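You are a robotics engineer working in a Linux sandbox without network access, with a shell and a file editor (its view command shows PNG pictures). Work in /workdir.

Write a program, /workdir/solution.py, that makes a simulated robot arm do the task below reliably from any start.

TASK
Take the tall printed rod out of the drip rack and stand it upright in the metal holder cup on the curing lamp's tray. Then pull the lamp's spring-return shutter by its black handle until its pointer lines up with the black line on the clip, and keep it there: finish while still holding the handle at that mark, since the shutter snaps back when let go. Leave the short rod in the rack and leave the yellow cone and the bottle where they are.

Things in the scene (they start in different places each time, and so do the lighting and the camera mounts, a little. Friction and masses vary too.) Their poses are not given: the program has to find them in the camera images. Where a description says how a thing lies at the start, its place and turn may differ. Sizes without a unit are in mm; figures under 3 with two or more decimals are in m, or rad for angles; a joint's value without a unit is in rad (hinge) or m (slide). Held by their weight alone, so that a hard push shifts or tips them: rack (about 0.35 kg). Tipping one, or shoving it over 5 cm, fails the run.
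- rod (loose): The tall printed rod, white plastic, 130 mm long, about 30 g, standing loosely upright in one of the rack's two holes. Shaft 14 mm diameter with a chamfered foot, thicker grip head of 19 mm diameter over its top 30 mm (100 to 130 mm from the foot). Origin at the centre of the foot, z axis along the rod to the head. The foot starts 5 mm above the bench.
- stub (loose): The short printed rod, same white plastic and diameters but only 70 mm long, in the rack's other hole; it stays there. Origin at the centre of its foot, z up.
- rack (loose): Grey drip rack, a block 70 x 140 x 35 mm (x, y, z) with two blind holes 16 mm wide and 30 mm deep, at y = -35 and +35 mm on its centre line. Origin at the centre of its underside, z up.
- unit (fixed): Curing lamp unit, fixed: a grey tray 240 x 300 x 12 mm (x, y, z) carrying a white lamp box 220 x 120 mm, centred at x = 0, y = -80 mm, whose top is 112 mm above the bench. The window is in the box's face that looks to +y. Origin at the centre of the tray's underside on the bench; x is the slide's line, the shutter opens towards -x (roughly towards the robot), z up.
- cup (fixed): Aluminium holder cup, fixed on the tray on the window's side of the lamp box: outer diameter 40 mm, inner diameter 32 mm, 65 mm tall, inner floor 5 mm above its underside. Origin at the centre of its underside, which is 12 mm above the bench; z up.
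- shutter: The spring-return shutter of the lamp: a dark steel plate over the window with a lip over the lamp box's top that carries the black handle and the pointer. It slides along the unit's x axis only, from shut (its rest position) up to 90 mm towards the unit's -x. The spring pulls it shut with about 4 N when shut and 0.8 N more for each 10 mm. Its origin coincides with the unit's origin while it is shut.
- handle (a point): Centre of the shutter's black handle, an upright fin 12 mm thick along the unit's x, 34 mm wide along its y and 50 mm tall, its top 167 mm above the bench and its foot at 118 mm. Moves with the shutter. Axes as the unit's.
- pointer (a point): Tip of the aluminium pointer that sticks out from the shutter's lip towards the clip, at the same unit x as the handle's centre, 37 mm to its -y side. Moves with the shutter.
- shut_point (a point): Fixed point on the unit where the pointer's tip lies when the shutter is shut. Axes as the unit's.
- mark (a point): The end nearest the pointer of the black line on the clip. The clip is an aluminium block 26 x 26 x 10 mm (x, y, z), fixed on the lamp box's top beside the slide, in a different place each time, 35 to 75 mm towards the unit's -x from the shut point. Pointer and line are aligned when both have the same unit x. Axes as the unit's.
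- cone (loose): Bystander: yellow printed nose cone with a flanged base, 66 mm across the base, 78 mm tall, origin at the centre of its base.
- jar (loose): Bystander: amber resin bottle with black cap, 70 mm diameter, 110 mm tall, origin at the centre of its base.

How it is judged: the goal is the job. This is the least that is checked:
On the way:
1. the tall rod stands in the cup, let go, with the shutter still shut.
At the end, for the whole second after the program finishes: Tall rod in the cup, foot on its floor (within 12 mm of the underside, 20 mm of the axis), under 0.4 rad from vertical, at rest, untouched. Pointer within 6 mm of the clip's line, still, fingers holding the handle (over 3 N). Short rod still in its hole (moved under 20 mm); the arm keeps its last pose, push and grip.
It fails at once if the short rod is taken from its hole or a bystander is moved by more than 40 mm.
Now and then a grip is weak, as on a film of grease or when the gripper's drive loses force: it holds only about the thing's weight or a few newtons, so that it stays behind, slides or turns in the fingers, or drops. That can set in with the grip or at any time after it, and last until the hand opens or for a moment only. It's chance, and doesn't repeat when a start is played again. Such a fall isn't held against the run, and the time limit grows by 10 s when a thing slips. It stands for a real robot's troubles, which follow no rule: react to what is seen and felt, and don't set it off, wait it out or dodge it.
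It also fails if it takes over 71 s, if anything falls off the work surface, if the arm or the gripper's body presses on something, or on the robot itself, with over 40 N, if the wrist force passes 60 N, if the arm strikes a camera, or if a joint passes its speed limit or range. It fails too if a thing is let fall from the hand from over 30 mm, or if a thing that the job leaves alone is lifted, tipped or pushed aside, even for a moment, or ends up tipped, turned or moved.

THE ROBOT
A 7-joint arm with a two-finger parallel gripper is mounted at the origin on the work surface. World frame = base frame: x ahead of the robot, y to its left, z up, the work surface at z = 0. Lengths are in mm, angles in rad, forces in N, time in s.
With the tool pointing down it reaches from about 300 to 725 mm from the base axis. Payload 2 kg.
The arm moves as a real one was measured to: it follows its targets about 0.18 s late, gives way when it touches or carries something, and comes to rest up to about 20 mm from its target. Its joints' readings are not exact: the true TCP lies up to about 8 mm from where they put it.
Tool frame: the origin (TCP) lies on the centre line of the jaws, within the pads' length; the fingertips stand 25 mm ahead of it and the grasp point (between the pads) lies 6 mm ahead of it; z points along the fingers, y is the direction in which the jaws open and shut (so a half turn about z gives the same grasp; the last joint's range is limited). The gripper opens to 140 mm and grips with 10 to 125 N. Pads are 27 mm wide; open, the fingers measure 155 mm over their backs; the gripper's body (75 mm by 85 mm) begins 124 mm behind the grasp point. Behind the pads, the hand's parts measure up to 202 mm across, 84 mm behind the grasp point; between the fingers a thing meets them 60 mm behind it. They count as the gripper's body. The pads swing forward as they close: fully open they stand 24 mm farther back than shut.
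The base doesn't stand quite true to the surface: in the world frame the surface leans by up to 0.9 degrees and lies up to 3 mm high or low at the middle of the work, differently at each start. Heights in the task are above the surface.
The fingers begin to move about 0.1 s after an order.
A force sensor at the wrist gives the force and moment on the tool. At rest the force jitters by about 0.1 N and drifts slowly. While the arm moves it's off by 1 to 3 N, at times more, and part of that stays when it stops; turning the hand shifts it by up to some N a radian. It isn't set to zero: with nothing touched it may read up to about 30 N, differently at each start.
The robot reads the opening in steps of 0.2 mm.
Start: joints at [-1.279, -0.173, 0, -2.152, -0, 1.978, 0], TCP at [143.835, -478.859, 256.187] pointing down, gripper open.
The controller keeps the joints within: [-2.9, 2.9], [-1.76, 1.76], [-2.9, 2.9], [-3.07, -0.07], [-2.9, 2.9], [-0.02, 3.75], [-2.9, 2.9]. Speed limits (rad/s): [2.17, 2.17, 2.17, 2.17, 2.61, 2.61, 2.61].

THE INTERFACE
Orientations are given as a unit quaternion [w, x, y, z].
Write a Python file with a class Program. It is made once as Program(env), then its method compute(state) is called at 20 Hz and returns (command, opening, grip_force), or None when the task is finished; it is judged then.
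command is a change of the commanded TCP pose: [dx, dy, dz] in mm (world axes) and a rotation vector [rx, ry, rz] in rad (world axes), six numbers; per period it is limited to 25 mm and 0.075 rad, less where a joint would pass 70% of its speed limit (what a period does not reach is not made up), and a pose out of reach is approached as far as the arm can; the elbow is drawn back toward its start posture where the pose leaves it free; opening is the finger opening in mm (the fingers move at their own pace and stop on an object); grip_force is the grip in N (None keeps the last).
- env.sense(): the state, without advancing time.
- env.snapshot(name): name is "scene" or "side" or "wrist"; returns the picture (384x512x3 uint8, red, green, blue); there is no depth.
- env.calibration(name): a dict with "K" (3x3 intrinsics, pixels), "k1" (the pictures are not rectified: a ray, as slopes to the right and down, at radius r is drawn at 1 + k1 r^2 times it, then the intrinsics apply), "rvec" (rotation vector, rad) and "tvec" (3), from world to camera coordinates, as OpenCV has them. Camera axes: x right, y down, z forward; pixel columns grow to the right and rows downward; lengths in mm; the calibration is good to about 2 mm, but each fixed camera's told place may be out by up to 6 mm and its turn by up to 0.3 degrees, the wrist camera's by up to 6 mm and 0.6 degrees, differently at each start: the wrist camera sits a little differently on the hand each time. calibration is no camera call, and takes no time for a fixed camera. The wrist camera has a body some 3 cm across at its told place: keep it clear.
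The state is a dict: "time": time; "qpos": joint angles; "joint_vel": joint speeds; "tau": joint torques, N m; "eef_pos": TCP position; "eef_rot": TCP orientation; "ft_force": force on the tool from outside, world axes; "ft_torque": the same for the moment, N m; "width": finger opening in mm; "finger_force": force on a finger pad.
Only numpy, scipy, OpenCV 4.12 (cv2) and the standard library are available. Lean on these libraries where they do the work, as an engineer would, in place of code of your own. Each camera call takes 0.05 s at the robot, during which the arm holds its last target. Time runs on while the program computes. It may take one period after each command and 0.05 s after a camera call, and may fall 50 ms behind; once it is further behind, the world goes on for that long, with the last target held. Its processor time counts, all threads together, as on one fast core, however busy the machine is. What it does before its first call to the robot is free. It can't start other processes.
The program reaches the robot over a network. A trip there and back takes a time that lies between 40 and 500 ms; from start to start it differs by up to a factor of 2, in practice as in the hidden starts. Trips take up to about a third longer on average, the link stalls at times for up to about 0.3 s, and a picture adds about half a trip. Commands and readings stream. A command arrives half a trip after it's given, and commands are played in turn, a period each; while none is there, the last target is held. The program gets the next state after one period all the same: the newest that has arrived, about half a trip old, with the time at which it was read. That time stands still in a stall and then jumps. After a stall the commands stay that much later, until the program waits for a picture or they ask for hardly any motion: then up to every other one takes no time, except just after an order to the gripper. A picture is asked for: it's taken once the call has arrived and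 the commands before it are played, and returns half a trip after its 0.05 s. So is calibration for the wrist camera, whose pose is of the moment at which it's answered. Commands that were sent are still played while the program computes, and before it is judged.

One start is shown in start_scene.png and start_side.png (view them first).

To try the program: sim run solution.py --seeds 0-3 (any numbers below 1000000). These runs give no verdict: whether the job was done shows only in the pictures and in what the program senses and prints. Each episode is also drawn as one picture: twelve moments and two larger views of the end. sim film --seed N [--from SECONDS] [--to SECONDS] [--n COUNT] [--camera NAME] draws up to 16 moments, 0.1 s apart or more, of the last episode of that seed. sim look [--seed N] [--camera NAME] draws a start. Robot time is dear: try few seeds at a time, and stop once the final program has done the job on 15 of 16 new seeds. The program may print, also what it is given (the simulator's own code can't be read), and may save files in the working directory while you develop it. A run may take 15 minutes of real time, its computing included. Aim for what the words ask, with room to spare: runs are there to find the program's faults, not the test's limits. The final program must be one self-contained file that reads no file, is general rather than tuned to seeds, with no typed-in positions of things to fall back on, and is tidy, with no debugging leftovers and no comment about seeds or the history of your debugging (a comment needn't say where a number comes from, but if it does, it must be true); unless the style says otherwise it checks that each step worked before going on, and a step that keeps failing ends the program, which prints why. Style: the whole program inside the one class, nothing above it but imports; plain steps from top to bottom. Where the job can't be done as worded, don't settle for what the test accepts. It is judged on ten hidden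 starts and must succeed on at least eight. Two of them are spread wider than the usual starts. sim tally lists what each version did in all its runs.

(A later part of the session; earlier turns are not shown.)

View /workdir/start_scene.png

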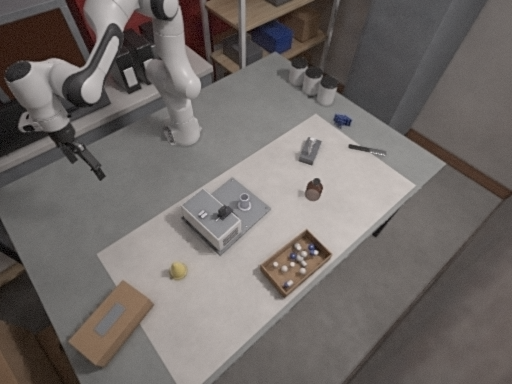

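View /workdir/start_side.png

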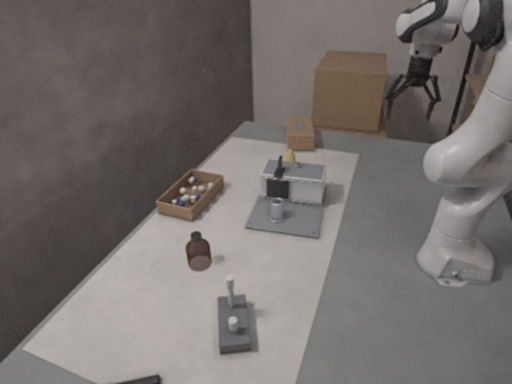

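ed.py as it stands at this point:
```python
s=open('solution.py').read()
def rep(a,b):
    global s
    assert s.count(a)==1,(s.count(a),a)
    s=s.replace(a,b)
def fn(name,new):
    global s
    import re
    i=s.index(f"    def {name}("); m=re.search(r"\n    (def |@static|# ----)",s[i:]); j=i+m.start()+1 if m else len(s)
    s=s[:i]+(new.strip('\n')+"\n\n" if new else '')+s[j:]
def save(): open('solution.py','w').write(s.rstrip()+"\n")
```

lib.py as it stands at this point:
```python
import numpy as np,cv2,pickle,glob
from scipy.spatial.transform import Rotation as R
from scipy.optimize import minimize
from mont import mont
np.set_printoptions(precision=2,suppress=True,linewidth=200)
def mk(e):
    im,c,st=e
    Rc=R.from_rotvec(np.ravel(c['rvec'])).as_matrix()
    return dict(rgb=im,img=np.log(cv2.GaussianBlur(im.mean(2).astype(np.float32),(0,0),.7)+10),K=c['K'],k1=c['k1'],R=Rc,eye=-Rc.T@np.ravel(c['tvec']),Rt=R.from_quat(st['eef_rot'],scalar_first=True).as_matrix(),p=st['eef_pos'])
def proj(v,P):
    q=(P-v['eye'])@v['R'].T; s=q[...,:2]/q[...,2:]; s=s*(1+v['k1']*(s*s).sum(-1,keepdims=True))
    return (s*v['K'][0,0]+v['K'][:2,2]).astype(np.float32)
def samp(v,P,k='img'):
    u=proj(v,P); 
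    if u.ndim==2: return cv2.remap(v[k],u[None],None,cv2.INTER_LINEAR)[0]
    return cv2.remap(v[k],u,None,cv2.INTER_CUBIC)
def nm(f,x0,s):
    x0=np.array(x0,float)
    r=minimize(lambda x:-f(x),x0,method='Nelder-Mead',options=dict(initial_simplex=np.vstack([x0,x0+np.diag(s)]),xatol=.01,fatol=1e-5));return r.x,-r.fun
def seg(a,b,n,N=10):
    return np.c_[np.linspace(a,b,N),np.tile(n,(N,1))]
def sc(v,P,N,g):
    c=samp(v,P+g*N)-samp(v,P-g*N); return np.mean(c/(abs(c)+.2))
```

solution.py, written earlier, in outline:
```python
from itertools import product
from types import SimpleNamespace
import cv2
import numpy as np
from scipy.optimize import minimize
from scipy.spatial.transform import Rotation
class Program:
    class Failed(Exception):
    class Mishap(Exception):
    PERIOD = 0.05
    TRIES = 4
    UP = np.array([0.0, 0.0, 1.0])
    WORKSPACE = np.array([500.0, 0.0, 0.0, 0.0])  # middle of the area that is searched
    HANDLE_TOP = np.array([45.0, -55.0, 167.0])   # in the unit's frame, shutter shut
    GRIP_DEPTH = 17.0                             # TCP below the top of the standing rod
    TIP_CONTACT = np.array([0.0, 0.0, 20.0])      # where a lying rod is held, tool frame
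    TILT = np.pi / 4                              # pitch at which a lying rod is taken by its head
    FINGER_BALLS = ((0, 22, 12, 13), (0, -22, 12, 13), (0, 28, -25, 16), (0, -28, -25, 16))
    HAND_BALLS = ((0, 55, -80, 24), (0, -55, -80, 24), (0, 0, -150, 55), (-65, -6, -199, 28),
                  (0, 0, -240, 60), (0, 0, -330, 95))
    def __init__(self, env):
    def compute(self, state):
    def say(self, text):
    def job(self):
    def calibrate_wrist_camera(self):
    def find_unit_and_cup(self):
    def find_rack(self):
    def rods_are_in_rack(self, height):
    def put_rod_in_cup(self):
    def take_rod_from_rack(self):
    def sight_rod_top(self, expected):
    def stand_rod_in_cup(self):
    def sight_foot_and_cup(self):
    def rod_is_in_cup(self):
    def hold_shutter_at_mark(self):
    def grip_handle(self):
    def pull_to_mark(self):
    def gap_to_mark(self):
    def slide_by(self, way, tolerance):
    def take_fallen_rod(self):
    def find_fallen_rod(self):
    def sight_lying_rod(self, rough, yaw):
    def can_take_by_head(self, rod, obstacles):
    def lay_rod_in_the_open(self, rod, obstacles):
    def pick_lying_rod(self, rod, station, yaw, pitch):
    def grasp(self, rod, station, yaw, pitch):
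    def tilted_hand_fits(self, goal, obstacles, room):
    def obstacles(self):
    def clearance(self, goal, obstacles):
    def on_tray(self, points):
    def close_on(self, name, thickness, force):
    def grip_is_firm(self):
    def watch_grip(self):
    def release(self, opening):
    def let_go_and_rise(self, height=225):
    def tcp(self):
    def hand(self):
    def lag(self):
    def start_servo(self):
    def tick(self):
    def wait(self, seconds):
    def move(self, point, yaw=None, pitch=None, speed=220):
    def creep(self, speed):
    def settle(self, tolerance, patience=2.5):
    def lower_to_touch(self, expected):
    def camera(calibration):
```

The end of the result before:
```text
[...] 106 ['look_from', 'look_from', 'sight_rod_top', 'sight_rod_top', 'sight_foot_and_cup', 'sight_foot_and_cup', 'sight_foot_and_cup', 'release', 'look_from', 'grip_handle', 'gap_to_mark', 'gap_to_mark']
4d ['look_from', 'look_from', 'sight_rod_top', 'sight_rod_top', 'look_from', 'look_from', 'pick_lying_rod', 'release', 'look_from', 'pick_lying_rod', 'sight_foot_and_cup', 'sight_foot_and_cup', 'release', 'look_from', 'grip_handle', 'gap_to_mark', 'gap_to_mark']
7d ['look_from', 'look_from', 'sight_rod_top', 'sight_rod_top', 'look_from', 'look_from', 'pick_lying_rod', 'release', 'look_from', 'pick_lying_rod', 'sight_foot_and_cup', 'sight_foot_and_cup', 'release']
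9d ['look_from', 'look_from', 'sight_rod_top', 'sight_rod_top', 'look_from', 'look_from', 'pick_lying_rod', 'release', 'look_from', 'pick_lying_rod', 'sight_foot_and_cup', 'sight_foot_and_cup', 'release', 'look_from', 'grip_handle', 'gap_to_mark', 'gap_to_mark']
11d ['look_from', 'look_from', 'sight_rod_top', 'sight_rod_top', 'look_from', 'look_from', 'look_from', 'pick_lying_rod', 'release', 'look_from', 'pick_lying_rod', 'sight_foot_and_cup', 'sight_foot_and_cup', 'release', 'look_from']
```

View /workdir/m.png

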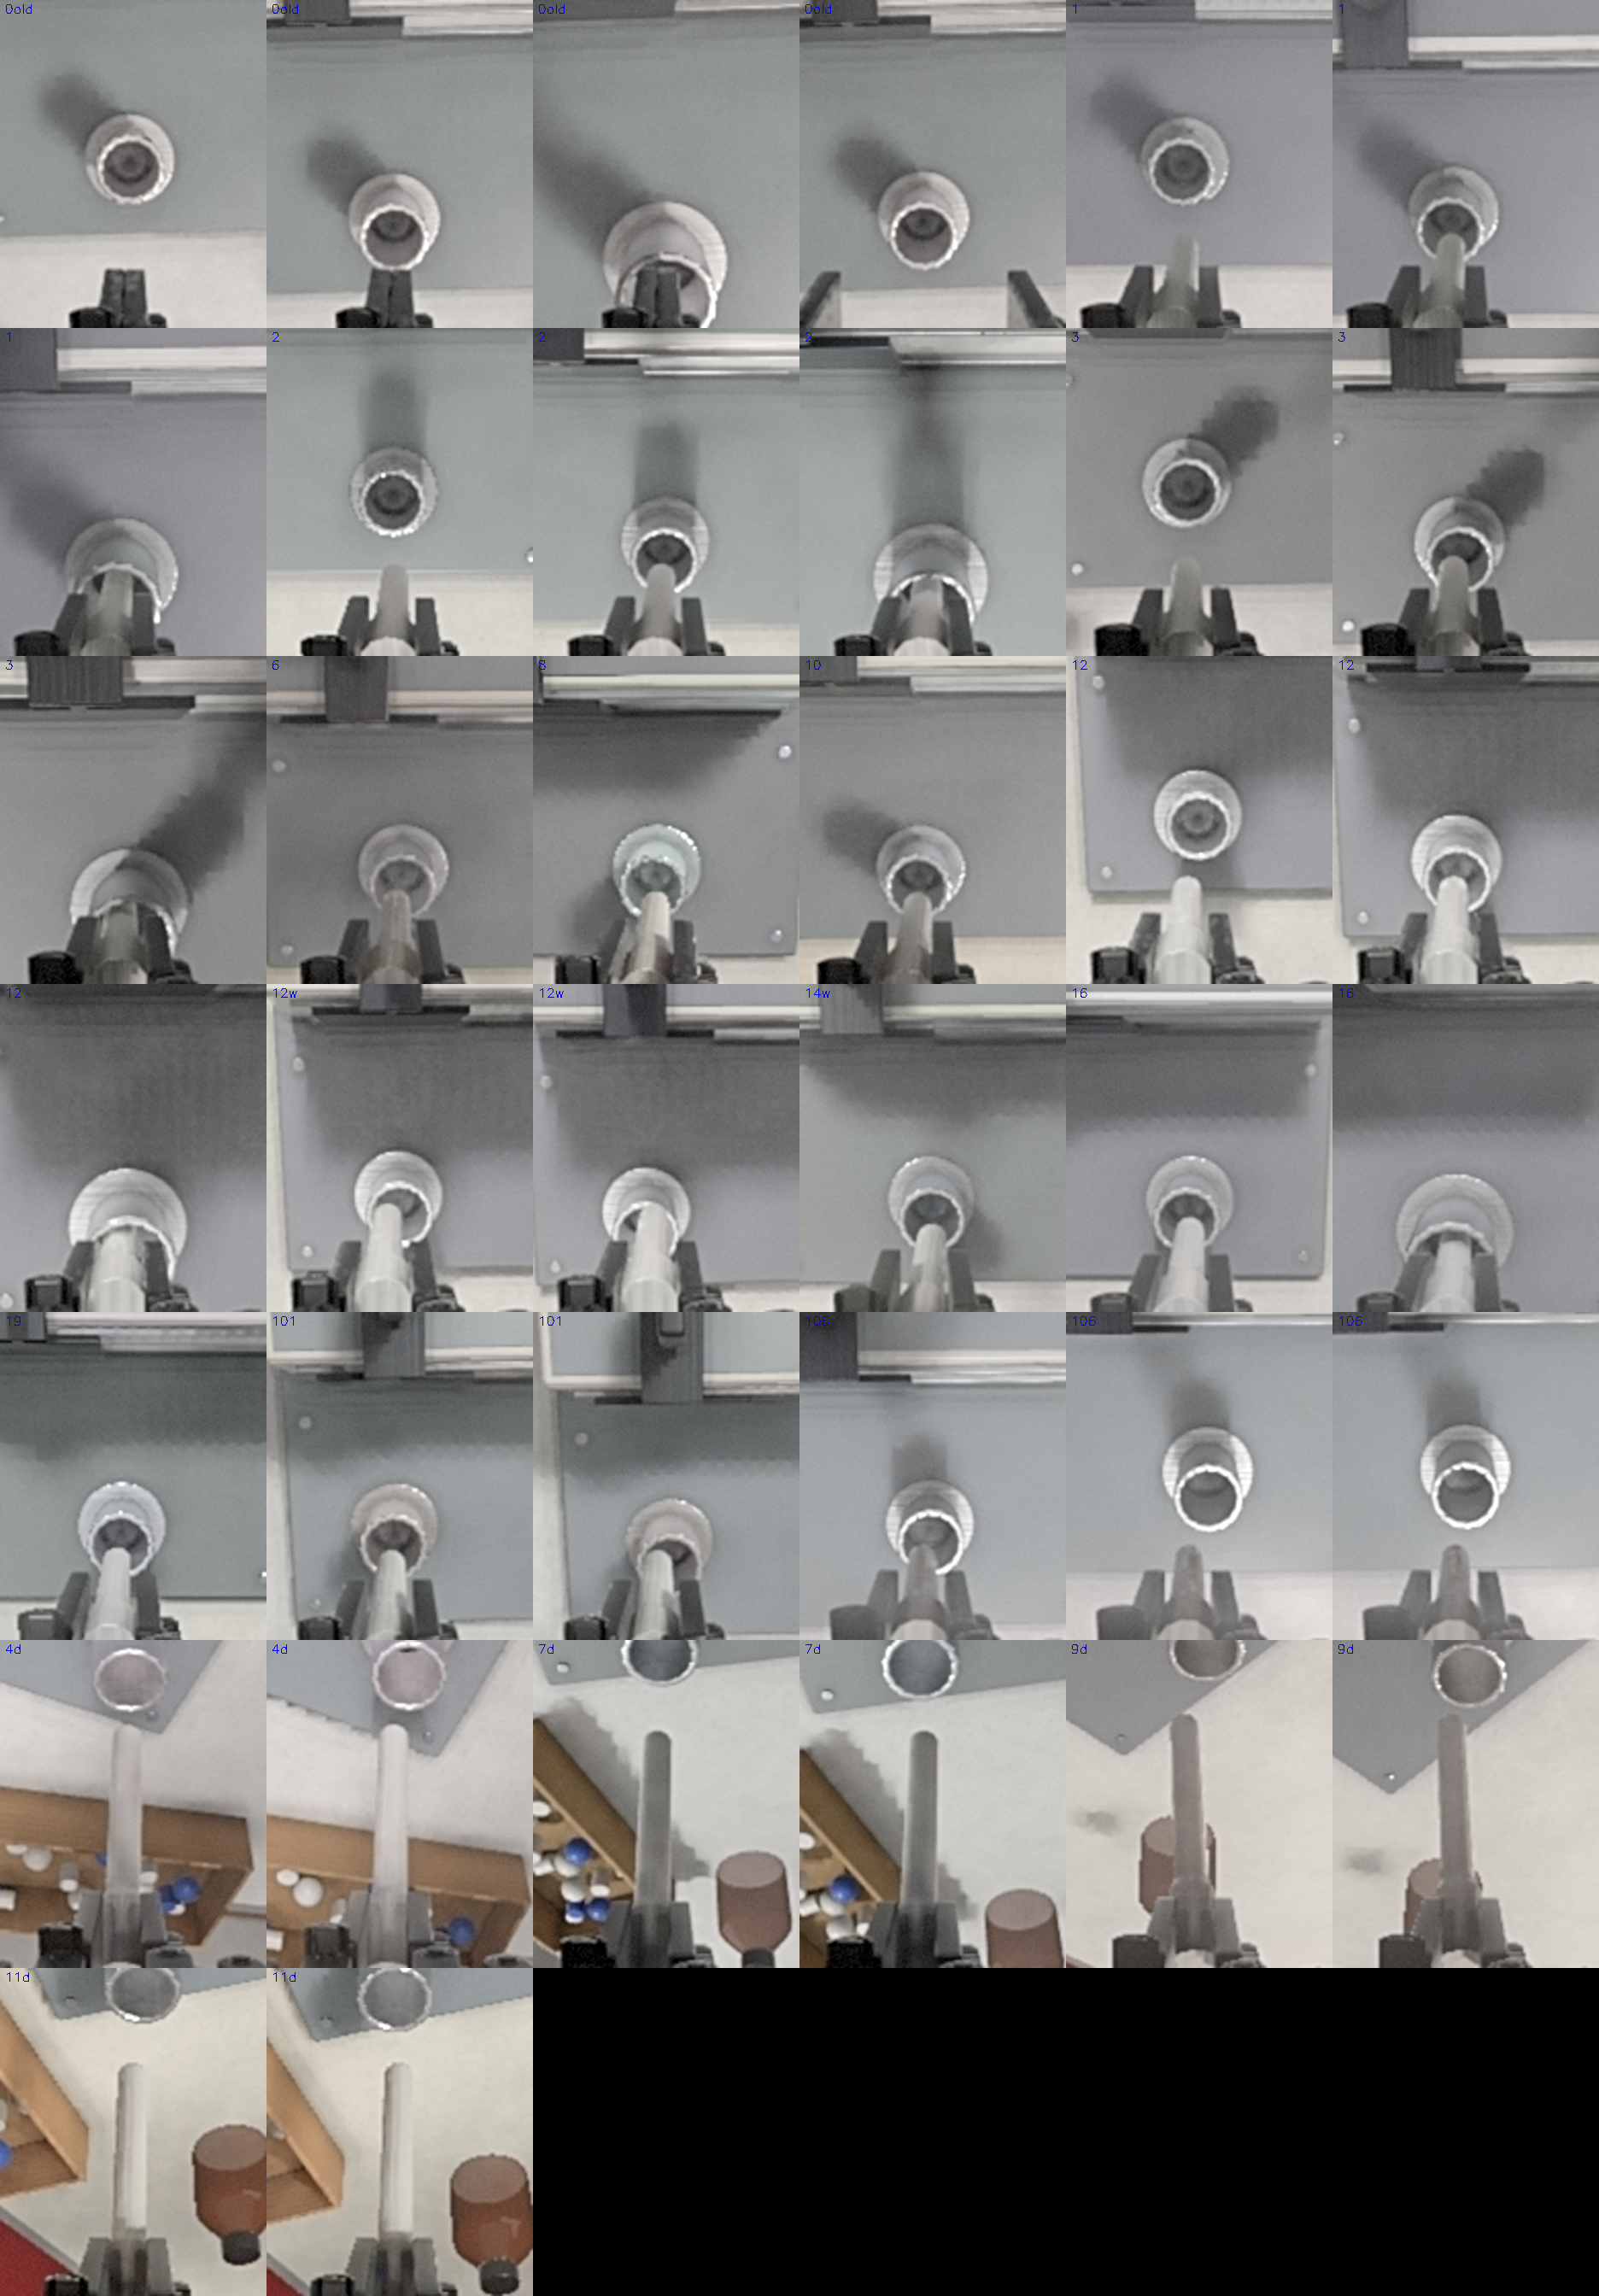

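```bash
cd /workdir && cp solution.py sol_v18.py && cat > e1.py <<'E'
from ed import *
fn('stand_rod_in_cup','''
    def stand_rod_in_cup(self):
        """Sights the cup from where the rod does not hide it, then lowers the foot to its floor by touch."""
        yaw, pitch = self.upright
        foot = self.attitude(yaw, pitch).apply(self.foot)
        aside = 0 if pitch else 35  # a tilted hand's camera sees past the rod anyway
        yield from self.move(self.cup[:3] + 110 * self.UP - foot + aside * self.heading(yaw), yaw, pitch)
        yield from self.settle(8)
        cup, score = self.locate([self.look("wrist")], self.cup_edges(), self.cup, (12, 12, 0, 0), 1)
        if score > 0.5:
            self.cup = cup
        for nudge in (0, -7, 7, -13, 13):  # along the pads, the only way the rod can turn in the fingers
            yield from self.move(self.cup[:3] + 106 * self.UP - foot + nudge * self.heading(yaw))
            yield from self.settle((2.5, 2.5, 8))
            floor = self.cup[2] + 5 - foot[2]
            yield from self.lower_to_touch(floor)
            if self.tcp()[2] < floor + 45:
                return
            self.say("the rod's foot met the cup's rim")
            yield from self.move(self.goal[:3] + 30 * self.UP)
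        raise self.Failed("the rod does not go into the cup")
''')
fn('sight_foot_and_cup','')
fn('foot_edges','')
save()
E
grep -q sight_foot_and_cup solution.py && python3 e1.py
cat > v2.py <<'E'
from lib import *
from types import SimpleNamespace as NS
from solution import Program
class Env:
    def snapshot(s,n): return s.l['rgb']
    def sense(s): return s.l['st']
for sd in '0old 1 2 3 12 106 4d 7d 9d 11d'.split():
    L=pickle.load(open(f'data/r{sd}.pkl','rb')); e=Env(); p=Program(e)
    if 'mount' not in L['looks'][-1]: print(sd,'no mount'); continue
    p.mount=NS(**L['looks'][-1]['mount']); cup=L['fits'][3]['pose']
    ls=[l for l in L['looks'] if l['by'] in('sight_foot_and_cup','stand_rod_in_cup')]
    for l in (ls[1:] if sd=='106' else ls if 'd'==sd[-1] and sd!='0old' else ls[:1]):
        e.l=l; v=p.look('wrist')
        print(sd,*[(np.round(r[0]-cup,1)[:2],round(float(r[1]),2)) for r in [p.locate([v],p.cup_edges(),cup,(k,k,0,0),1) for k in (12,20,30)]])
E
python3 v2.py; cat tr.py
```

```bash
cd /workdir && cat > v3.py <<'E'
from lib import *
import sys
from scipy.spatial.transform import Rotation as R
np.set_printoptions(precision=1,suppress=True,floatmode='fixed',sign=' ')
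for sd in sys.argv[1:]:
    L=pickle.load(open(f'data/r{sd}.pkl','rb')); G=L['log']
    i=[k for k,g in enumerate(G) if 'close_on' in g[5]][0]
    f0=np.array(G[i][0]['ft_force']); p0=G[i][1]
    print(sd)
    for g in G[i:i+85:3]:
        s=g[0]; er=(R.from_quat(s['eef_rot'],scalar_first=True)*R.from_quat(g[2]).inv()).as_rotvec()*1000
        print('%.2f'%s['time'],np.array(s['eef_pos'])-p0,'gz %.0f'%(g[1]-p0)[2],'mrad',er,'F',np.array(s['ft_force'])-f0,'w %.1f ff %.0f'%(s['width'],s['finger_force']),g[5][-12:])
E
python3 v3.py 6 8 10 19 101
```

```text
0old (array([-12.8,  -8.8]), 0.28) (array([-19.3, -14.7]), 0.32) (array([ 17.8, -22.3]), 0.32)
1 (array([0.2, 2. ]), 0.65) (array([0.2, 2. ]), 0.65) (array([0.2, 2. ]), 0.65)
2 (array([2.3, 3.1]), 0.65) (array([2.3, 3.1]), 0.65) (array([2.3, 3.1]), 0.65)
3 (array([2.4, 0.5]), 0.67) (array([2.4, 0.5]), 0.67) (array([2.4, 0.5]), 0.67)
12 (array([-0.1,  3.9]), 0.67) (array([-0.1,  3.9]), 0.67) (array([-0.1,  3.9]), 0.67)
106 (array([-2.1,  2.6]), 0.7) (array([-2.1,  2.6]), 0.7) (array([-2.1,  2.6]), 0.7)
106 (array([-2.2,  2.6]), 0.7) (array([-2.2,  2.6]), 0.7) (array([-2.2,  2.6]), 0.7)
4d (array([8.4, 3.4]), 0.51) (array([8.4, 3.4]), 0.51) (array([8.4, 3.4]), 0.51)
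4d (array([3.9, 3.6]), 0.56) (array([3.9, 3.6]), 0.56) (array([3.9, 3.6]), 0.56)
7d (array([-5.6,  2.8]), 0.71) (array([-5.6,  2.8]), 0.71) (array([-5.6,  2.8]), 0.71)
7d (array([-4.9,  3.8]), 0.71) (array([-4.9,  3.8]), 0.71) (array([-4.9,  3.8]), 0.71)
9d (array([-6.1,  1.5]), 0.59) (array([-6.1,  1.5]), 0.59) (array([-6.1,  1.5]), 0.59)
9d (array([-5.6,  2.6]), 0.57) (array([-5.6,  2.6]), 0.57) (array([-5.6,  2.6]), 0.57)
11d (array([-6.2,  4.8]), 0.63) (array([-6.2,  4.8]), 0.63) (array([-6.2,  4.8]), 0.63)
11d (array([-5.4,  3.2]), 0.61) (array([-5.4,  3.2]), 0.61) (array([-5.4,  3.2]), 0.61)
from lib import *
import sys
L=pickle.load(open(f'data/r{sys.argv[1]}.pkl','rb'))
a,b,k=float(sys.argv[2]),float(sys.argv[3]),int(sys.argv[4])
np.set_printoptions(precision=1,floatmode='fixed')
f0=L['log'][0][0]['ft_force']
for st,g,q,tr,op,w in L['log'][::k]:
    if a<=st['time']<=b: print('%.2f'%st['time'],g,'e',st['eef_pos']-g,np.degrees((R.from_quat(st['eef_rot'],scalar_first=True)*R.from_quat(q).inv()).as_rotvec()),'tr',tr[:3],'F',st['ft_force']-f0,'w%.1f f%.0f'%(st['width'],st['finger_force']),w[-28:])
```

```text
6
14.66 [-1.0 -0.1 -0.3] gz 0 mrad [ 1.2  0.0 -0.1] F [ 0.0  0.0  0.0] w 36.0 ff 0 ack/close_on
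14.81 [-0.7  0.0 -0.2] gz 0 mrad [ 1.3 -0.3 -0.0] F [ 0.2  0.2  0.1] w 36.0 ff 0 ack/close_on
14.96 [-0.4  0.1 -0.2] gz 0 mrad [ 1.3 -0.6 -0.1] F [-0.1  0.2  0.1] w 31.2 ff 0 ack/close_on
15.11 [-0.1  0.2 -0.1] gz 0 mrad [ 1.4 -0.9 -0.0] F [ 0.0  0.4  0.1] w 25.2 ff 0 ack/close_on
15.26 [ 0.1  0.2 -0.2] gz 0 mrad [ 1.3 -1.0 -0.1] F [ 0.2  0.2  0.3] w 19.1 ff 0 ack/close_on
15.41 [ 0.5  0.4  0.1] gz 0 mrad [ 1.5 -1.6  0.0] F [ 0.0  0.3  0.8] w 16.6 ff 40 ack/close_on
15.56 [ 0.5  0.4  0.1] gz 0 mrad [ 1.4 -1.6  0.0] F [-0.0  0.2  0.4] w 16.6 ff 40 ack/close_on
15.71 [ 0.5  0.4  0.0] gz 4 mrad [ 1.4 -1.6  0.1] F [ 0.0  0.3  0.5] w 16.6 ff 40 od_from_rack
15.86 [ 0.5  0.4  0.1] gz 8 mrad [ 1.4 -1.8  0.1] F [ 0.1  0.1 -0.3] w 16.6 ff 40 od_from_rack
16.01 [ 1.3  0.7  0.8] gz 13 mrad [ 1.8 -3.2  0.1] F [-0.7 -0.2 -0.4] w 16.6 ff 40 od_from_rack
16.16 [ 2.8  1.2  2.1] gz 17 mrad [ 2.8 -6.1 -0.0] F [-1.2 -0.2 -0.5] w 16.6 ff 40 od_from_rack
16.31 [ 5.4  1.9  4.5] gz 21 mrad [  4.4 -10.8  -0.3] F [-0.7 -0.6 -1.0] w 16.6 ff 40 od_from_rack
16.46 [ 6.6  2.2  8.0] gz 25 mrad [  4.1 -10.0  -0.5] F [-0.3 -0.1 -0.7] w 16.6 ff 40 od_from_rack
16.61 [  6.7   2.1  13.3] gz 30 mrad [ 3.2 -8.1 -0.6] F [-0.2 -0.8 -1.1] w 16.6 ff 40 od_from_rack
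16.76 [  6.4   2.1  19.9] gz 34 mrad [ 3.0 -8.3 -0.4] F [ 0.1 -0.2 -0.7] w 16.6 ff 40 od_from_rack
16.91 [  5.6   2.1  26.1] gz 39 mrad [ 3.1 -9.1  0.3] F [ 0.2  0.7  0.4] w 16.6 ff 40 od_from_rack
17.05 [  4.3   1.9  31.2] gz 45 mrad [ 2.5 -8.1  0.7] F [-0.3 -0.3 -0.3] w 16.6 ff 40 om_rack/move
17.05 [  4.3   1.9  31.2] gz 63 mrad [ 2.5 -8.1  0.7] F [-0.3 -0.3 -0.3] w 16.6 ff 40 om_rack/move
17.36 [  2.4   0.9  39.8] gz 90 mrad [ 1.3 -5.7  0.3] F [-0.4  0.4 -0.2] w 16.6 ff 40 om_rack/move
17.51 [  1.5   0.5  44.4] gz 115 mrad [-0.3 -1.6  0.2] F [ 0.9  0.7 -1.5] w 16.6 ff 40 om_rack/move
17.66 [  1.4   0.4  60.7] gz 129 mrad [-2.5  3.6  0.1] F [-0.4  0.5 -2.3] w 16.6 ff 40 om_rack/move
17.81 [  1.9   0.4  88.7] gz 130 mrad [-3.0  3.4 -0.1] F [ 0.3  0.4 -0.1] w 16.6 ff 40 om_rack/wait
17.96 [   2.1    0.4  116.8] gz 129 mrad [-1.7 -2.0 -0.2] F [ 0.3 -0.3  1.1] w 16.6 ff 40 _in_cup/move
18.11 [   2.1    0.4  132.1] gz 128 mrad [ 0.3 -8.5 -0.3] F [ 0.1 -0.5  0.7] w 16.6 ff 40 _in_cup/move
18.26 [  2.2  -0.5 133.6] gz 125 mrad [ 0.5 -9.2 -1.2] F [-0.2  0.7 -0.6] w 16.6 ff 40 _in_cup/move
18.41 [  5.0  -9.3 133.2] gz 122 mrad [ 0.3 -8.4  0.3] F [-0.3  1.7  0.1] w 16.6 ff 40 _in_cup/move
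18.56 [ 14.5 -33.5 131.7] gz 119 mrad [-0.5 -6.6  2.8] F [-0.2  2.4 -1.0] w 16.6 ff 40 _in_cup/move
18.71 [ 33.6 -72.5 129.9] gz 117 mrad [-2.4 -8.3  3.4] F [ 1.5 -0.1  0.9] w 16.6 ff 40 _in_cup/move
18.86 [  58.3 -119.7  127.2] gz 114 mrad [ -8.5 -12.8   3.1] F [-0.8  0.4 -0.1] w 16.6 ff 40 _in_cup/move
8
12.88 [-0.9 -0.9  0.2] gz 0 mrad [-0.2  0.1 -0.1] F [ 0.0  0.0  0.0] w 36.0 ff 0 ack/close_on
13.03 [-0.9 -0.8 -0.1] gz 0 mrad [-0.2  0.2 -0.1] F [ 0.1 -0.0 -0.0] w 36.0 ff 0 ack/close_on
13.18 [-0.9 -0.8 -0.1] gz 0 mrad [-0.1  0.1 -0.0] F [-0.1  0.1  0.0] w 31.2 ff 0 ack/close_on
13.32 [-0.9 -0.7 -0.1] gz 0 mrad [-0.1  0.1 -0.0] F [-0.0  0.3  0.0] w 25.2 ff 0 ack/close_on
13.47 [-0.9 -0.7 -0.1] gz 0 mrad [-0.0 -0.0 -0.0] F [-0.2 -0.1  0.0] w 19.1 ff 0 ack/close_on
13.62 [-0.3 -0.4  0.0] gz 0 mrad [ 1.1 -1.5 -0.1] F [-0.0  0.1  1.6] w 16.4 ff 39 ack/close_on
13.78 [-0.3 -0.4  0.0] gz 0 mrad [ 1.1 -1.5 -0.1] F [-0.1  0.1  1.2] w 16.4 ff 39 ack/close_on
13.93 [-0.3 -0.4  0.0] gz 3 mrad [ 1.1 -1.6 -0.0] F [-0.2  0.1  1.2] w 16.4 ff 39 od_from_rack
14.07 [-0.3 -0.3  0.0] gz 7 mrad [ 1.1 -1.6 -0.0] F [-0.3  0.1  0.7] w 16.4 ff 39 od_from_rack
14.22 [-0.1 -0.1  0.3] gz 11 mrad [ 1.6 -2.0  0.0] F [-0.0 -0.0 -0.5] w 16.4 ff 39 od_from_rack
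14.38 [ 1.0  0.7  1.6] gz 15 mrad [ 3.2 -4.4  0.0] F [-0.7 -0.3 -0.5] w 16.4 ff 39 od_from_rack
14.53 [ 2.5  1.7  3.4] gz 20 mrad [ 5.5 -7.5 -0.0] F [-0.5 -0.3 -0.8] w 16.4 ff 39 od_from_rack
14.68 [ 4.4  3.1  6.6] gz 24 mrad [  8.0 -10.9  -0.1] F [-0.7 -0.7 -1.0] w 16.4 ff 39 od_from_rack
14.82 [  5.0   3.6  10.8] gz 28 mrad [ 6.7 -9.4 -0.3] F [-0.5  0.0 -1.3] w 16.4 ff 39 od_from_rack
14.97 [  5.1   3.5  16.4] gz 33 mrad [ 5.4 -8.1 -0.3] F [-0.5 -0.2 -0.4] w 16.4 ff 39 od_from_rack
15.12 [  4.9   3.4  22.7] gz 38 mrad [ 5.5 -8.1 -0.3] F [-0.0  0.0 -1.2] w 16.4 ff 39 od_from_rack
15.28 [  4.3   3.4  28.7] gz 42 mrad [ 6.3 -8.2 -0.4] F [ 0.4  0.8 -0.7] w 16.4 ff 39 om_rack/move
15.43 [  3.2   3.4  34.2] gz 56 mrad [ 6.2 -6.9 -0.2] F [-0.1  0.2 -0.4] w 16.4 ff 39 om_rack/move
15.57 [  2.2   2.7  39.2] gz 81 mrad [ 4.5 -4.9 -0.1] F [-0.4  0.7 -0.9] w 16.4 ff 39 om_rack/move
15.72 [  1.4   1.4  49.2] gz 108 mrad [ 0.3 -0.8 -0.3] F [ 0.4 -0.4 -1.1] w 16.4 ff 39 om_rack/move
15.88 [  1.2   0.8  71.3] gz 126 mrad [-2.4  1.7 -0.7] F [ 0.9 -0.5 -0.4] w 16.4 ff 39 om_rack/move
16.02 [   1.1    0.6  100.8] gz 130 mrad [-1.1  0.4 -1.4] F [-0.1 -1.0 -0.0] w 16.4 ff 39 om_rack/wait
16.18 [   0.7    0.7  124.9] gz 130 mrad [ 2.6 -3.3 -1.7] F [ 0.2  0.2  0.3] w 16.4 ff 39 _in_cup/move
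16.32 [   0.8    1.1  133.4] gz 129 mrad [ 5.3 -6.1 -1.3] F [-0.2 -0.1  0.7] w 16.4 ff 39 _in_cup/move
16.48 [  1.3  -0.9 133.1] gz 128 mrad [ 2.9 -4.6  0.0] F [-0.6  1.4 -0.4] w 16.4 ff 39 _in_cup/move
16.62 [  4.0 -10.6 130.7] gz 127 mrad [-4.6 -1.3  2.4] F [-0.5  1.0 -0.5] w 16.4 ff 39 _in_cup/move
16.77 [  3.7 -35.9 127.3] gz 125 mrad [-18.6  11.5   4.4] F [ 0.3  2.4  0.5] w 16.4 ff 39 _in_cup/move
16.93 [  3.4 -74.9 126.9] gz 123 mrad [-26.4  21.5   4.6] F [ 0.5  2.4  0.8] w 16.4 ff 39 _in_cup/move
17.07 [   2.6 -123.1  127.5] gz 121 mrad [-27.8  25.1   3.5] F [ 0.6  1.5  1.2] w 16.4 ff 39 _in_cup/move
10
14.27 [-1.1 -0.5 -0.3] gz 0 mrad [ 0.1 -0.6 -0.3] F [ 0.0  0.0  0.0] w 36.0 ff 0 ack/close_on
14.43 [-0.6 -0.3 -0.2] gz 0 mrad [ 0.3 -1.1 -0.2] F [-0.1 -0.1 -0.0] w 36.0 ff 0 ack/close_on
14.57 [-0.2 -0.1 -0.2] gz 0 mrad [ 0.5 -1.4 -0.2] F [ 0.0  0.0  0.1] w 32.2 ff 0 ack/close_on
14.72 [ 0.1  0.0 -0.2] gz 0 mrad [ 0.6 -1.6 -0.2] F [ 0.0 -0.1 -0.1] w 26.2 ff 0 ack/close_on
14.88 [ 0.2  0.1 -0.2] gz 0 mrad [ 0.7 -1.7 -0.1] F [ 0.1 -0.1  0.1] w 20.1 ff 0 ack/close_on
15.02 [ 0.5  0.3 -0.0] gz 0 mrad [ 1.1 -2.2 -0.1] F [-0.1 -0.1 -0.2] w 16.6 ff 39 ack/close_on
15.17 [ 0.6  0.3 -0.0] gz 0 mrad [ 1.0 -2.2 -0.0] F [ 0.1 -0.1  0.1] w 16.6 ff 40 ack/close_on
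15.32 [ 0.6  0.3 -0.0] gz 3 mrad [ 1.0 -2.2 -0.0] F [ 0.1 -0.0  0.0] w 16.6 ff 40 od_from_rack
15.47 [ 0.6  0.3 -0.0] gz 7 mrad [ 1.0 -2.2 -0.0] F [ 0.1 -0.1 -0.0] w 16.6 ff 40 od_from_rack
15.62 [ 1.1  0.5  0.5] gz 11 mrad [ 1.3 -3.2 -0.0] F [-0.6 -0.6 -0.2] w 16.6 ff 40 od_from_rack
15.78 [ 2.4  0.9  1.7] gz 15 mrad [ 2.3 -5.8 -0.0] F [-0.7 -0.6 -0.6] w 16.6 ff 40 od_from_rack
15.92 [ 4.6  1.7  3.7] gz 20 mrad [  4.0 -10.1  -0.1] F [-0.6 -0.8 -0.5] w 16.6 ff 40 od_from_rack
16.07 [ 6.5  2.5  6.5] gz 24 mrad [  5.0 -12.9  -0.2] F [-0.2 -0.8 -0.3] w 16.6 ff 40 od_from_rack
16.23 [  7.0   2.6  10.5] gz 28 mrad [  3.7 -10.4  -0.2] F [ 0.1 -0.8 -0.1] w 16.6 ff 40 od_from_rack
16.37 [  7.0   2.6  15.7] gz 33 mrad [ 3.0 -9.1 -0.2] F [ 0.1 -0.3 -0.2] w 16.6 ff 40 od_from_rack
16.52 [  6.5   2.6  21.9] gz 38 mrad [ 3.2 -9.2 -0.4] F [ 0.2 -0.2  0.2] w 16.6 ff 40 od_from_rack
16.67 [  5.4   2.2  27.7] gz 42 mrad [ 3.0 -8.5 -0.3] F [ 0.3 -0.3  0.3] w 16.6 ff 40 od_from_rack
16.82 [  3.9   1.7  33.2] gz 52 mrad [ 2.3 -6.6 -0.3] F [-0.1  0.4  0.0] w 16.6 ff 40 om_rack/move
16.97 [  2.8   1.3  37.7] gz 76 mrad [ 1.5 -4.9 -0.3] F [ 0.2 -0.6 -0.5] w 16.6 ff 40 om_rack/move
17.12 [  1.7   0.6  44.8] gz 105 mrad [-0.4 -1.0 -0.3] F [-0.9 -0.3 -1.2] w 16.6 ff 40 om_rack/move
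17.27 [  1.3   0.2  61.6] gz 126 mrad [-3.0  3.5 -0.7] F [-0.6  0.7 -0.7] w 16.6 ff 40 om_rack/move
17.42 [  1.6   0.2  90.7] gz 130 mrad [-3.2  3.4 -1.3] F [ 0.5 -0.7  1.6] w 16.6 ff 40 om_rack/wait
17.57 [   1.6    0.4  120.2] gz 130 mrad [-0.2 -2.4 -1.8] F [ 1.4 -0.2  0.6] w 16.6 ff 40 _in_cup/move
17.73 [   1.5    0.6  132.6] gz 129 mrad [ 2.7 -7.9 -1.8] F [-0.5 -0.3  1.0] w 16.6 ff 40 _in_cup/move
17.88 [  1.7  -1.6 132.8] gz 127 mrad [ 1.6 -6.5 -0.1] F [-0.1  0.8 -0.5] w 16.6 ff 40 _in_cup/move
18.02 [  5.5 -13.4 132.4] gz 125 mrad [-1.8 -4.7  3.2] F [ 0.2  1.5  0.4] w 16.6 ff 40 _in_cup/move
18.17 [ 14.0 -42.5 130.1] gz 123 mrad [-6.6 -1.1  5.7] F [-0.4  0.5 -0.8] w 16.6 ff 40 _in_cup/move
18.32 [ 24.7 -90.6 126.4] gz 121 mrad [-10.3   6.7   5.3] F [ 0.4  0.8 -0.4] w 16.6 ff 40 _in_cup/move
18.47 [  32.8 -141.0  124.3] gz 119 mrad [-10.9  11.9   3.7] F [-1.0 -0.8 -0.2] w 16.6 ff 40 _in_cup/move
19
11.69 [-0.9 -1.0  2.2] gz 0 mrad [-0.5 -0.7  1.4] F [ 0.0  0.0  0.0] w 36.0 ff 0 ack/close_on
11.84 [-1.1 -0.7  2.1] gz 0 mrad [-0.8 -0.9  1.8] F [ 0.2 -0.3  0.3] w 36.0 ff 0 ack/close_on
11.99 [-1.0 -0.7  1.9] gz 0 mrad [-0.7 -1.0  1.1] F [-0.1 -0.2  0.4] w 30.4 ff 0 ack/close_on
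12.14 [-0.9 -0.7  1.4] gz 0 mrad [-0.5 -0.8  0.3] F [ 0.1  0.0  0.5] w 24.4 ff 0 ack/close_on
12.29 [-0.8 -0.6  0.7] gz 0 mrad [-0.4 -0.6 -0.1] F [-0.2 -0.5  1.9] w 18.4 ff 5 ack/close_on
12.44 [ 0.1 -0.6  0.9] gz 0 mrad [ 0.5 -2.8 -0.8] F [-0.1 -0.2  2.2] w 16.6 ff 39 ack/close_on
12.59 [ 0.1 -0.5  0.9] gz 0 mrad [ 0.4 -2.9 -0.8] F [-0.1 -0.4  2.5] w 16.6 ff 39 ack/close_on
12.74 [ 0.0 -0.5  0.9] gz 4 mrad [ 0.3 -2.9 -0.6] F [-0.1 -0.4  2.9] w 16.6 ff 39 od_from_rack
12.89 [ 0.1 -0.5  1.0] gz 8 mrad [ 0.4 -3.0 -0.4] F [-0.1 -0.5  1.9] w 16.6 ff 39 od_from_rack
13.04 [ 0.1 -0.3  1.1] gz 13 mrad [ 0.8 -3.0 -0.4] F [-0.1 -0.1 -0.2] w 16.6 ff 39 od_from_rack
13.19 [ 0.6  0.3  1.7] gz 17 mrad [ 1.7 -4.1 -0.1] F [-0.5 -0.8 -0.4] w 16.6 ff 39 od_from_rack
13.34 [ 2.2  0.6  3.1] gz 21 mrad [ 2.8 -7.3 -0.2] F [-1.1 -0.3 -0.9] w 16.6 ff 39 od_from_rack
13.49 [ 4.6  1.9  6.5] gz 25 mrad [  4.8 -11.2  -0.2] F [-0.4 -0.7 -0.5] w 16.6 ff 39 od_from_rack
13.64 [  5.0   2.1  12.0] gz 30 mrad [  4.0 -10.2  -0.3] F [-0.4 -0.7 -0.4] w 16.6 ff 39 od_from_rack
13.79 [  4.8   1.9  18.8] gz 34 mrad [ 3.5 -9.7 -0.4] F [-0.0 -0.2 -0.2] w 16.6 ff 39 od_from_rack
13.94 [  4.2   1.8  25.3] gz 39 mrad [ 3.8 -9.4 -0.5] F [ 0.3  0.4 -0.7] w 16.6 ff 39 od_from_rack
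14.09 [  3.5   2.0  30.9] gz 45 mrad [ 4.3 -8.7 -0.4] F [ 0.4  0.2 -0.3] w 16.6 ff 39 om_rack/move
14.24 [  2.6   2.1  35.9] gz 63 mrad [ 3.7 -6.9 -0.3] F [ 0.2  0.1 -0.3] w 16.6 ff 39 om_rack/move
14.39 [  1.7   1.4  41.7] gz 90 mrad [ 1.7 -3.4 -0.2] F [-0.2 -0.7 -1.1] w 16.6 ff 39 om_rack/move
14.54 [  1.3   0.7  56.7] gz 115 mrad [-1.5  1.6 -0.5] F [-0.7  0.4 -1.3] w 16.6 ff 39 om_rack/move
14.69 [  1.5   0.5  83.3] gz 129 mrad [-2.2  2.4 -1.2] F [-0.0  0.3 -0.3] w 16.6 ff 39 om_rack/move
14.84 [   1.4    0.6  112.1] gz 130 mrad [-0.1 -1.4 -1.7] F [-0.8 -0.2  0.6] w 16.6 ff 39 om_rack/wait
14.99 [   1.3    0.8  129.9] gz 130 mrad [ 2.9 -6.8 -1.7] F [ 0.4  0.1  1.5] w 16.6 ff 39 _in_cup/move
15.14 [   1.1    0.4  132.6] gz 129 mrad [ 3.1 -7.3 -1.0] F [ 0.2  0.6 -0.5] w 16.6 ff 39 _in_cup/move
15.29 [  2.5  -5.8 132.1] gz 127 mrad [-0.2 -4.1  1.6] F [-0.8  0.4 -0.1] w 16.6 ff 39 _in_cup/move
15.44 [  7.7 -24.6 129.9] gz 125 mrad [-5.8 -0.3  4.5] F [ 0.0  2.1 -0.6] w 16.6 ff 39 _in_cup/move
15.59 [ 12.4 -60.3 126.5] gz 123 mrad [-11.9   9.6   5.5] F [ 0.6  0.9 -0.8] w 16.6 ff 39 _in_cup/move
15.74 [  15.5 -108.8  124.9] gz 121 mrad [-15.2  19.4   4.5] F [ 1.1 -0.3 -0.1] w 16.6 ff 39 _in_cup/move
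15.89 [  16.4 -162.3  124.4] gz 118 mrad [-15.6  27.6   3.1] F [ 0.2  0.7  1.2] w 16.6 ff 39 _in_cup/move
101
13.48 [-0.3 -1.0  1.8] gz 0 mrad [ 1.2 -0.5  8.1] F [ 0.0  0.0  0.0] w 36.0 ff 0 ack/close_on
13.63 [-0.5 -0.7  1.8] gz 0 mrad [ 0.9 -0.7  6.3] F [ 0.0  0.0 -0.0] w 36.0 ff 0 ack/close_on
13.78 [-0.5 -0.7  1.6] gz 0 mrad [ 0.6 -0.8  4.2] F [-0.0  0.1 -0.3] w 31.2 ff 0 ack/close_on
13.93 [-0.5 -0.6  1.1] gz 0 mrad [ 0.3 -0.6  2.7] F [-0.2  0.1 -0.2] w 25.2 ff 0 ack/close_on
14.08 [-0.5 -0.6  0.5] gz 0 mrad [ 0.2 -0.4  1.7] F [-0.0 -0.2 -0.4] w 19.1 ff 0 ack/close_on
14.23 [ 0.5 -0.3  0.7] gz 0 mrad [ 1.4 -2.9  1.0] F [-0.3 -0.0  1.6] w 16.6 ff 39 ack/close_on
14.38 [ 0.5 -0.3  0.7] gz 0 mrad [ 1.4 -2.9  0.6] F [ 0.1 -0.3  1.4] w 16.6 ff 39 ack/close_on
14.53 [ 0.4 -0.3  0.8] gz 3 mrad [ 1.4 -3.0  0.3] F [ 0.3 -0.3  1.0] w 16.6 ff 39 od_from_rack
14.68 [ 0.4 -0.3  0.8] gz 7 mrad [ 1.4 -3.0  0.2] F [-0.0 -0.2  0.9] w 16.6 ff 39 od_from_rack
14.83 [ 0.5 -0.2  0.8] gz 11 mrad [ 1.5 -3.0  0.3] F [-0.0 -0.3  0.6] w 16.6 ff 39 od_from_rack
14.98 [ 0.5  0.2  1.0] gz 15 mrad [ 2.0 -3.2  0.8] F [ 0.2  0.1 -0.9] w 16.6 ff 39 od_from_rack
15.13 [ 1.5  1.0  2.1] gz 20 mrad [ 3.5 -5.2  0.8] F [-0.2 -0.8 -0.8] w 16.6 ff 39 od_from_rack
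15.28 [ 2.8  2.0  4.1] gz 24 mrad [ 5.0 -7.0  0.8] F [-0.7 -0.4 -0.9] w 16.6 ff 39 od_from_rack
15.43 [ 3.1  2.2  9.1] gz 28 mrad [ 3.9 -5.6  0.9] F [-0.1 -0.6 -1.5] w 16.6 ff 39 od_from_rack
15.58 [  3.1   2.1  16.0] gz 33 mrad [ 3.3 -5.2  0.8] F [ 0.1 -0.3 -1.1] w 16.6 ff 39 od_from_rack
15.73 [  2.9   1.9  22.7] gz 38 mrad [ 3.6 -6.2  0.9] F [-0.1 -0.0 -0.4] w 16.6 ff 39 od_from_rack
15.88 [  2.6   1.9  28.5] gz 42 mrad [ 3.9 -7.1  1.1] F [-0.2 -0.3 -0.9] w 16.6 ff 39 om_rack/move
16.03 [  2.4   2.2  33.8] gz 56 mrad [ 4.0 -7.3  1.5] F [-0.4 -0.1 -1.0] w 16.6 ff 39 om_rack/move
16.18 [  1.8   1.9  38.9] gz 81 mrad [ 2.7 -5.7  1.5] F [ 0.2  0.5 -0.9] w 16.6 ff 39 om_rack/move
16.33 [  1.0   1.0  48.8] gz 108 mrad [-1.6 -0.1  1.0] F [-0.3  0.9 -1.8] w 16.6 ff 39 om_rack/move
16.48 [  1.3   1.0  70.7] gz 126 mrad [-4.6  3.4  0.6] F [-0.5  1.8 -0.7] w 16.6 ff 39 om_rack/move
16.63 [  2.0   1.4  99.8] gz 130 mrad [-3.4  0.7  0.3] F [ 0.4  0.3  0.5] w 16.6 ff 39 om_rack/wait
16.78 [   2.2    1.5  123.5] gz 130 mrad [ 1.0 -5.8  0.1] F [-0.8  0.4  1.1] w 16.6 ff 39 _in_cup/move
16.93 [   2.1    1.3  132.3] gz 130 mrad [  4.4 -10.6  -0.1] F [-0.2  0.1 -0.0] w 16.6 ff 39 _in_cup/move
17.08 [  2.1  -0.7 132.2] gz 129 mrad [ 3.2 -7.2 -3.8] F [-0.5  1.0 -0.6] w 16.6 ff 39 _in_cup/move
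17.23 [  6.1  -9.2 131.8] gz 129 mrad [  0.4  -2.8 -18.2] F [-0.1  1.4 -0.5] w 16.6 ff 39 _in_cup/move
17.38 [ 16.3 -27.5 131.0] gz 128 mrad [ -2.8   0.1 -23.5] F [ 0.1  1.6 -1.4] w 16.6 ff 39 _in_cup/move
17.53 [ 30.8 -58.9 129.6] gz 127 mrad [ -5.4   2.1 -23.9] F [ 0.2  1.4 -1.1] w 16.6 ff 39 _in_cup/move
17.68 [  46.8 -100.4  128.9] gz 126 mrad [ -6.5   3.0 -24.2] F [ 1.9  0.8 -0.6] w 16.6 ff 39 _in_cup/move
```

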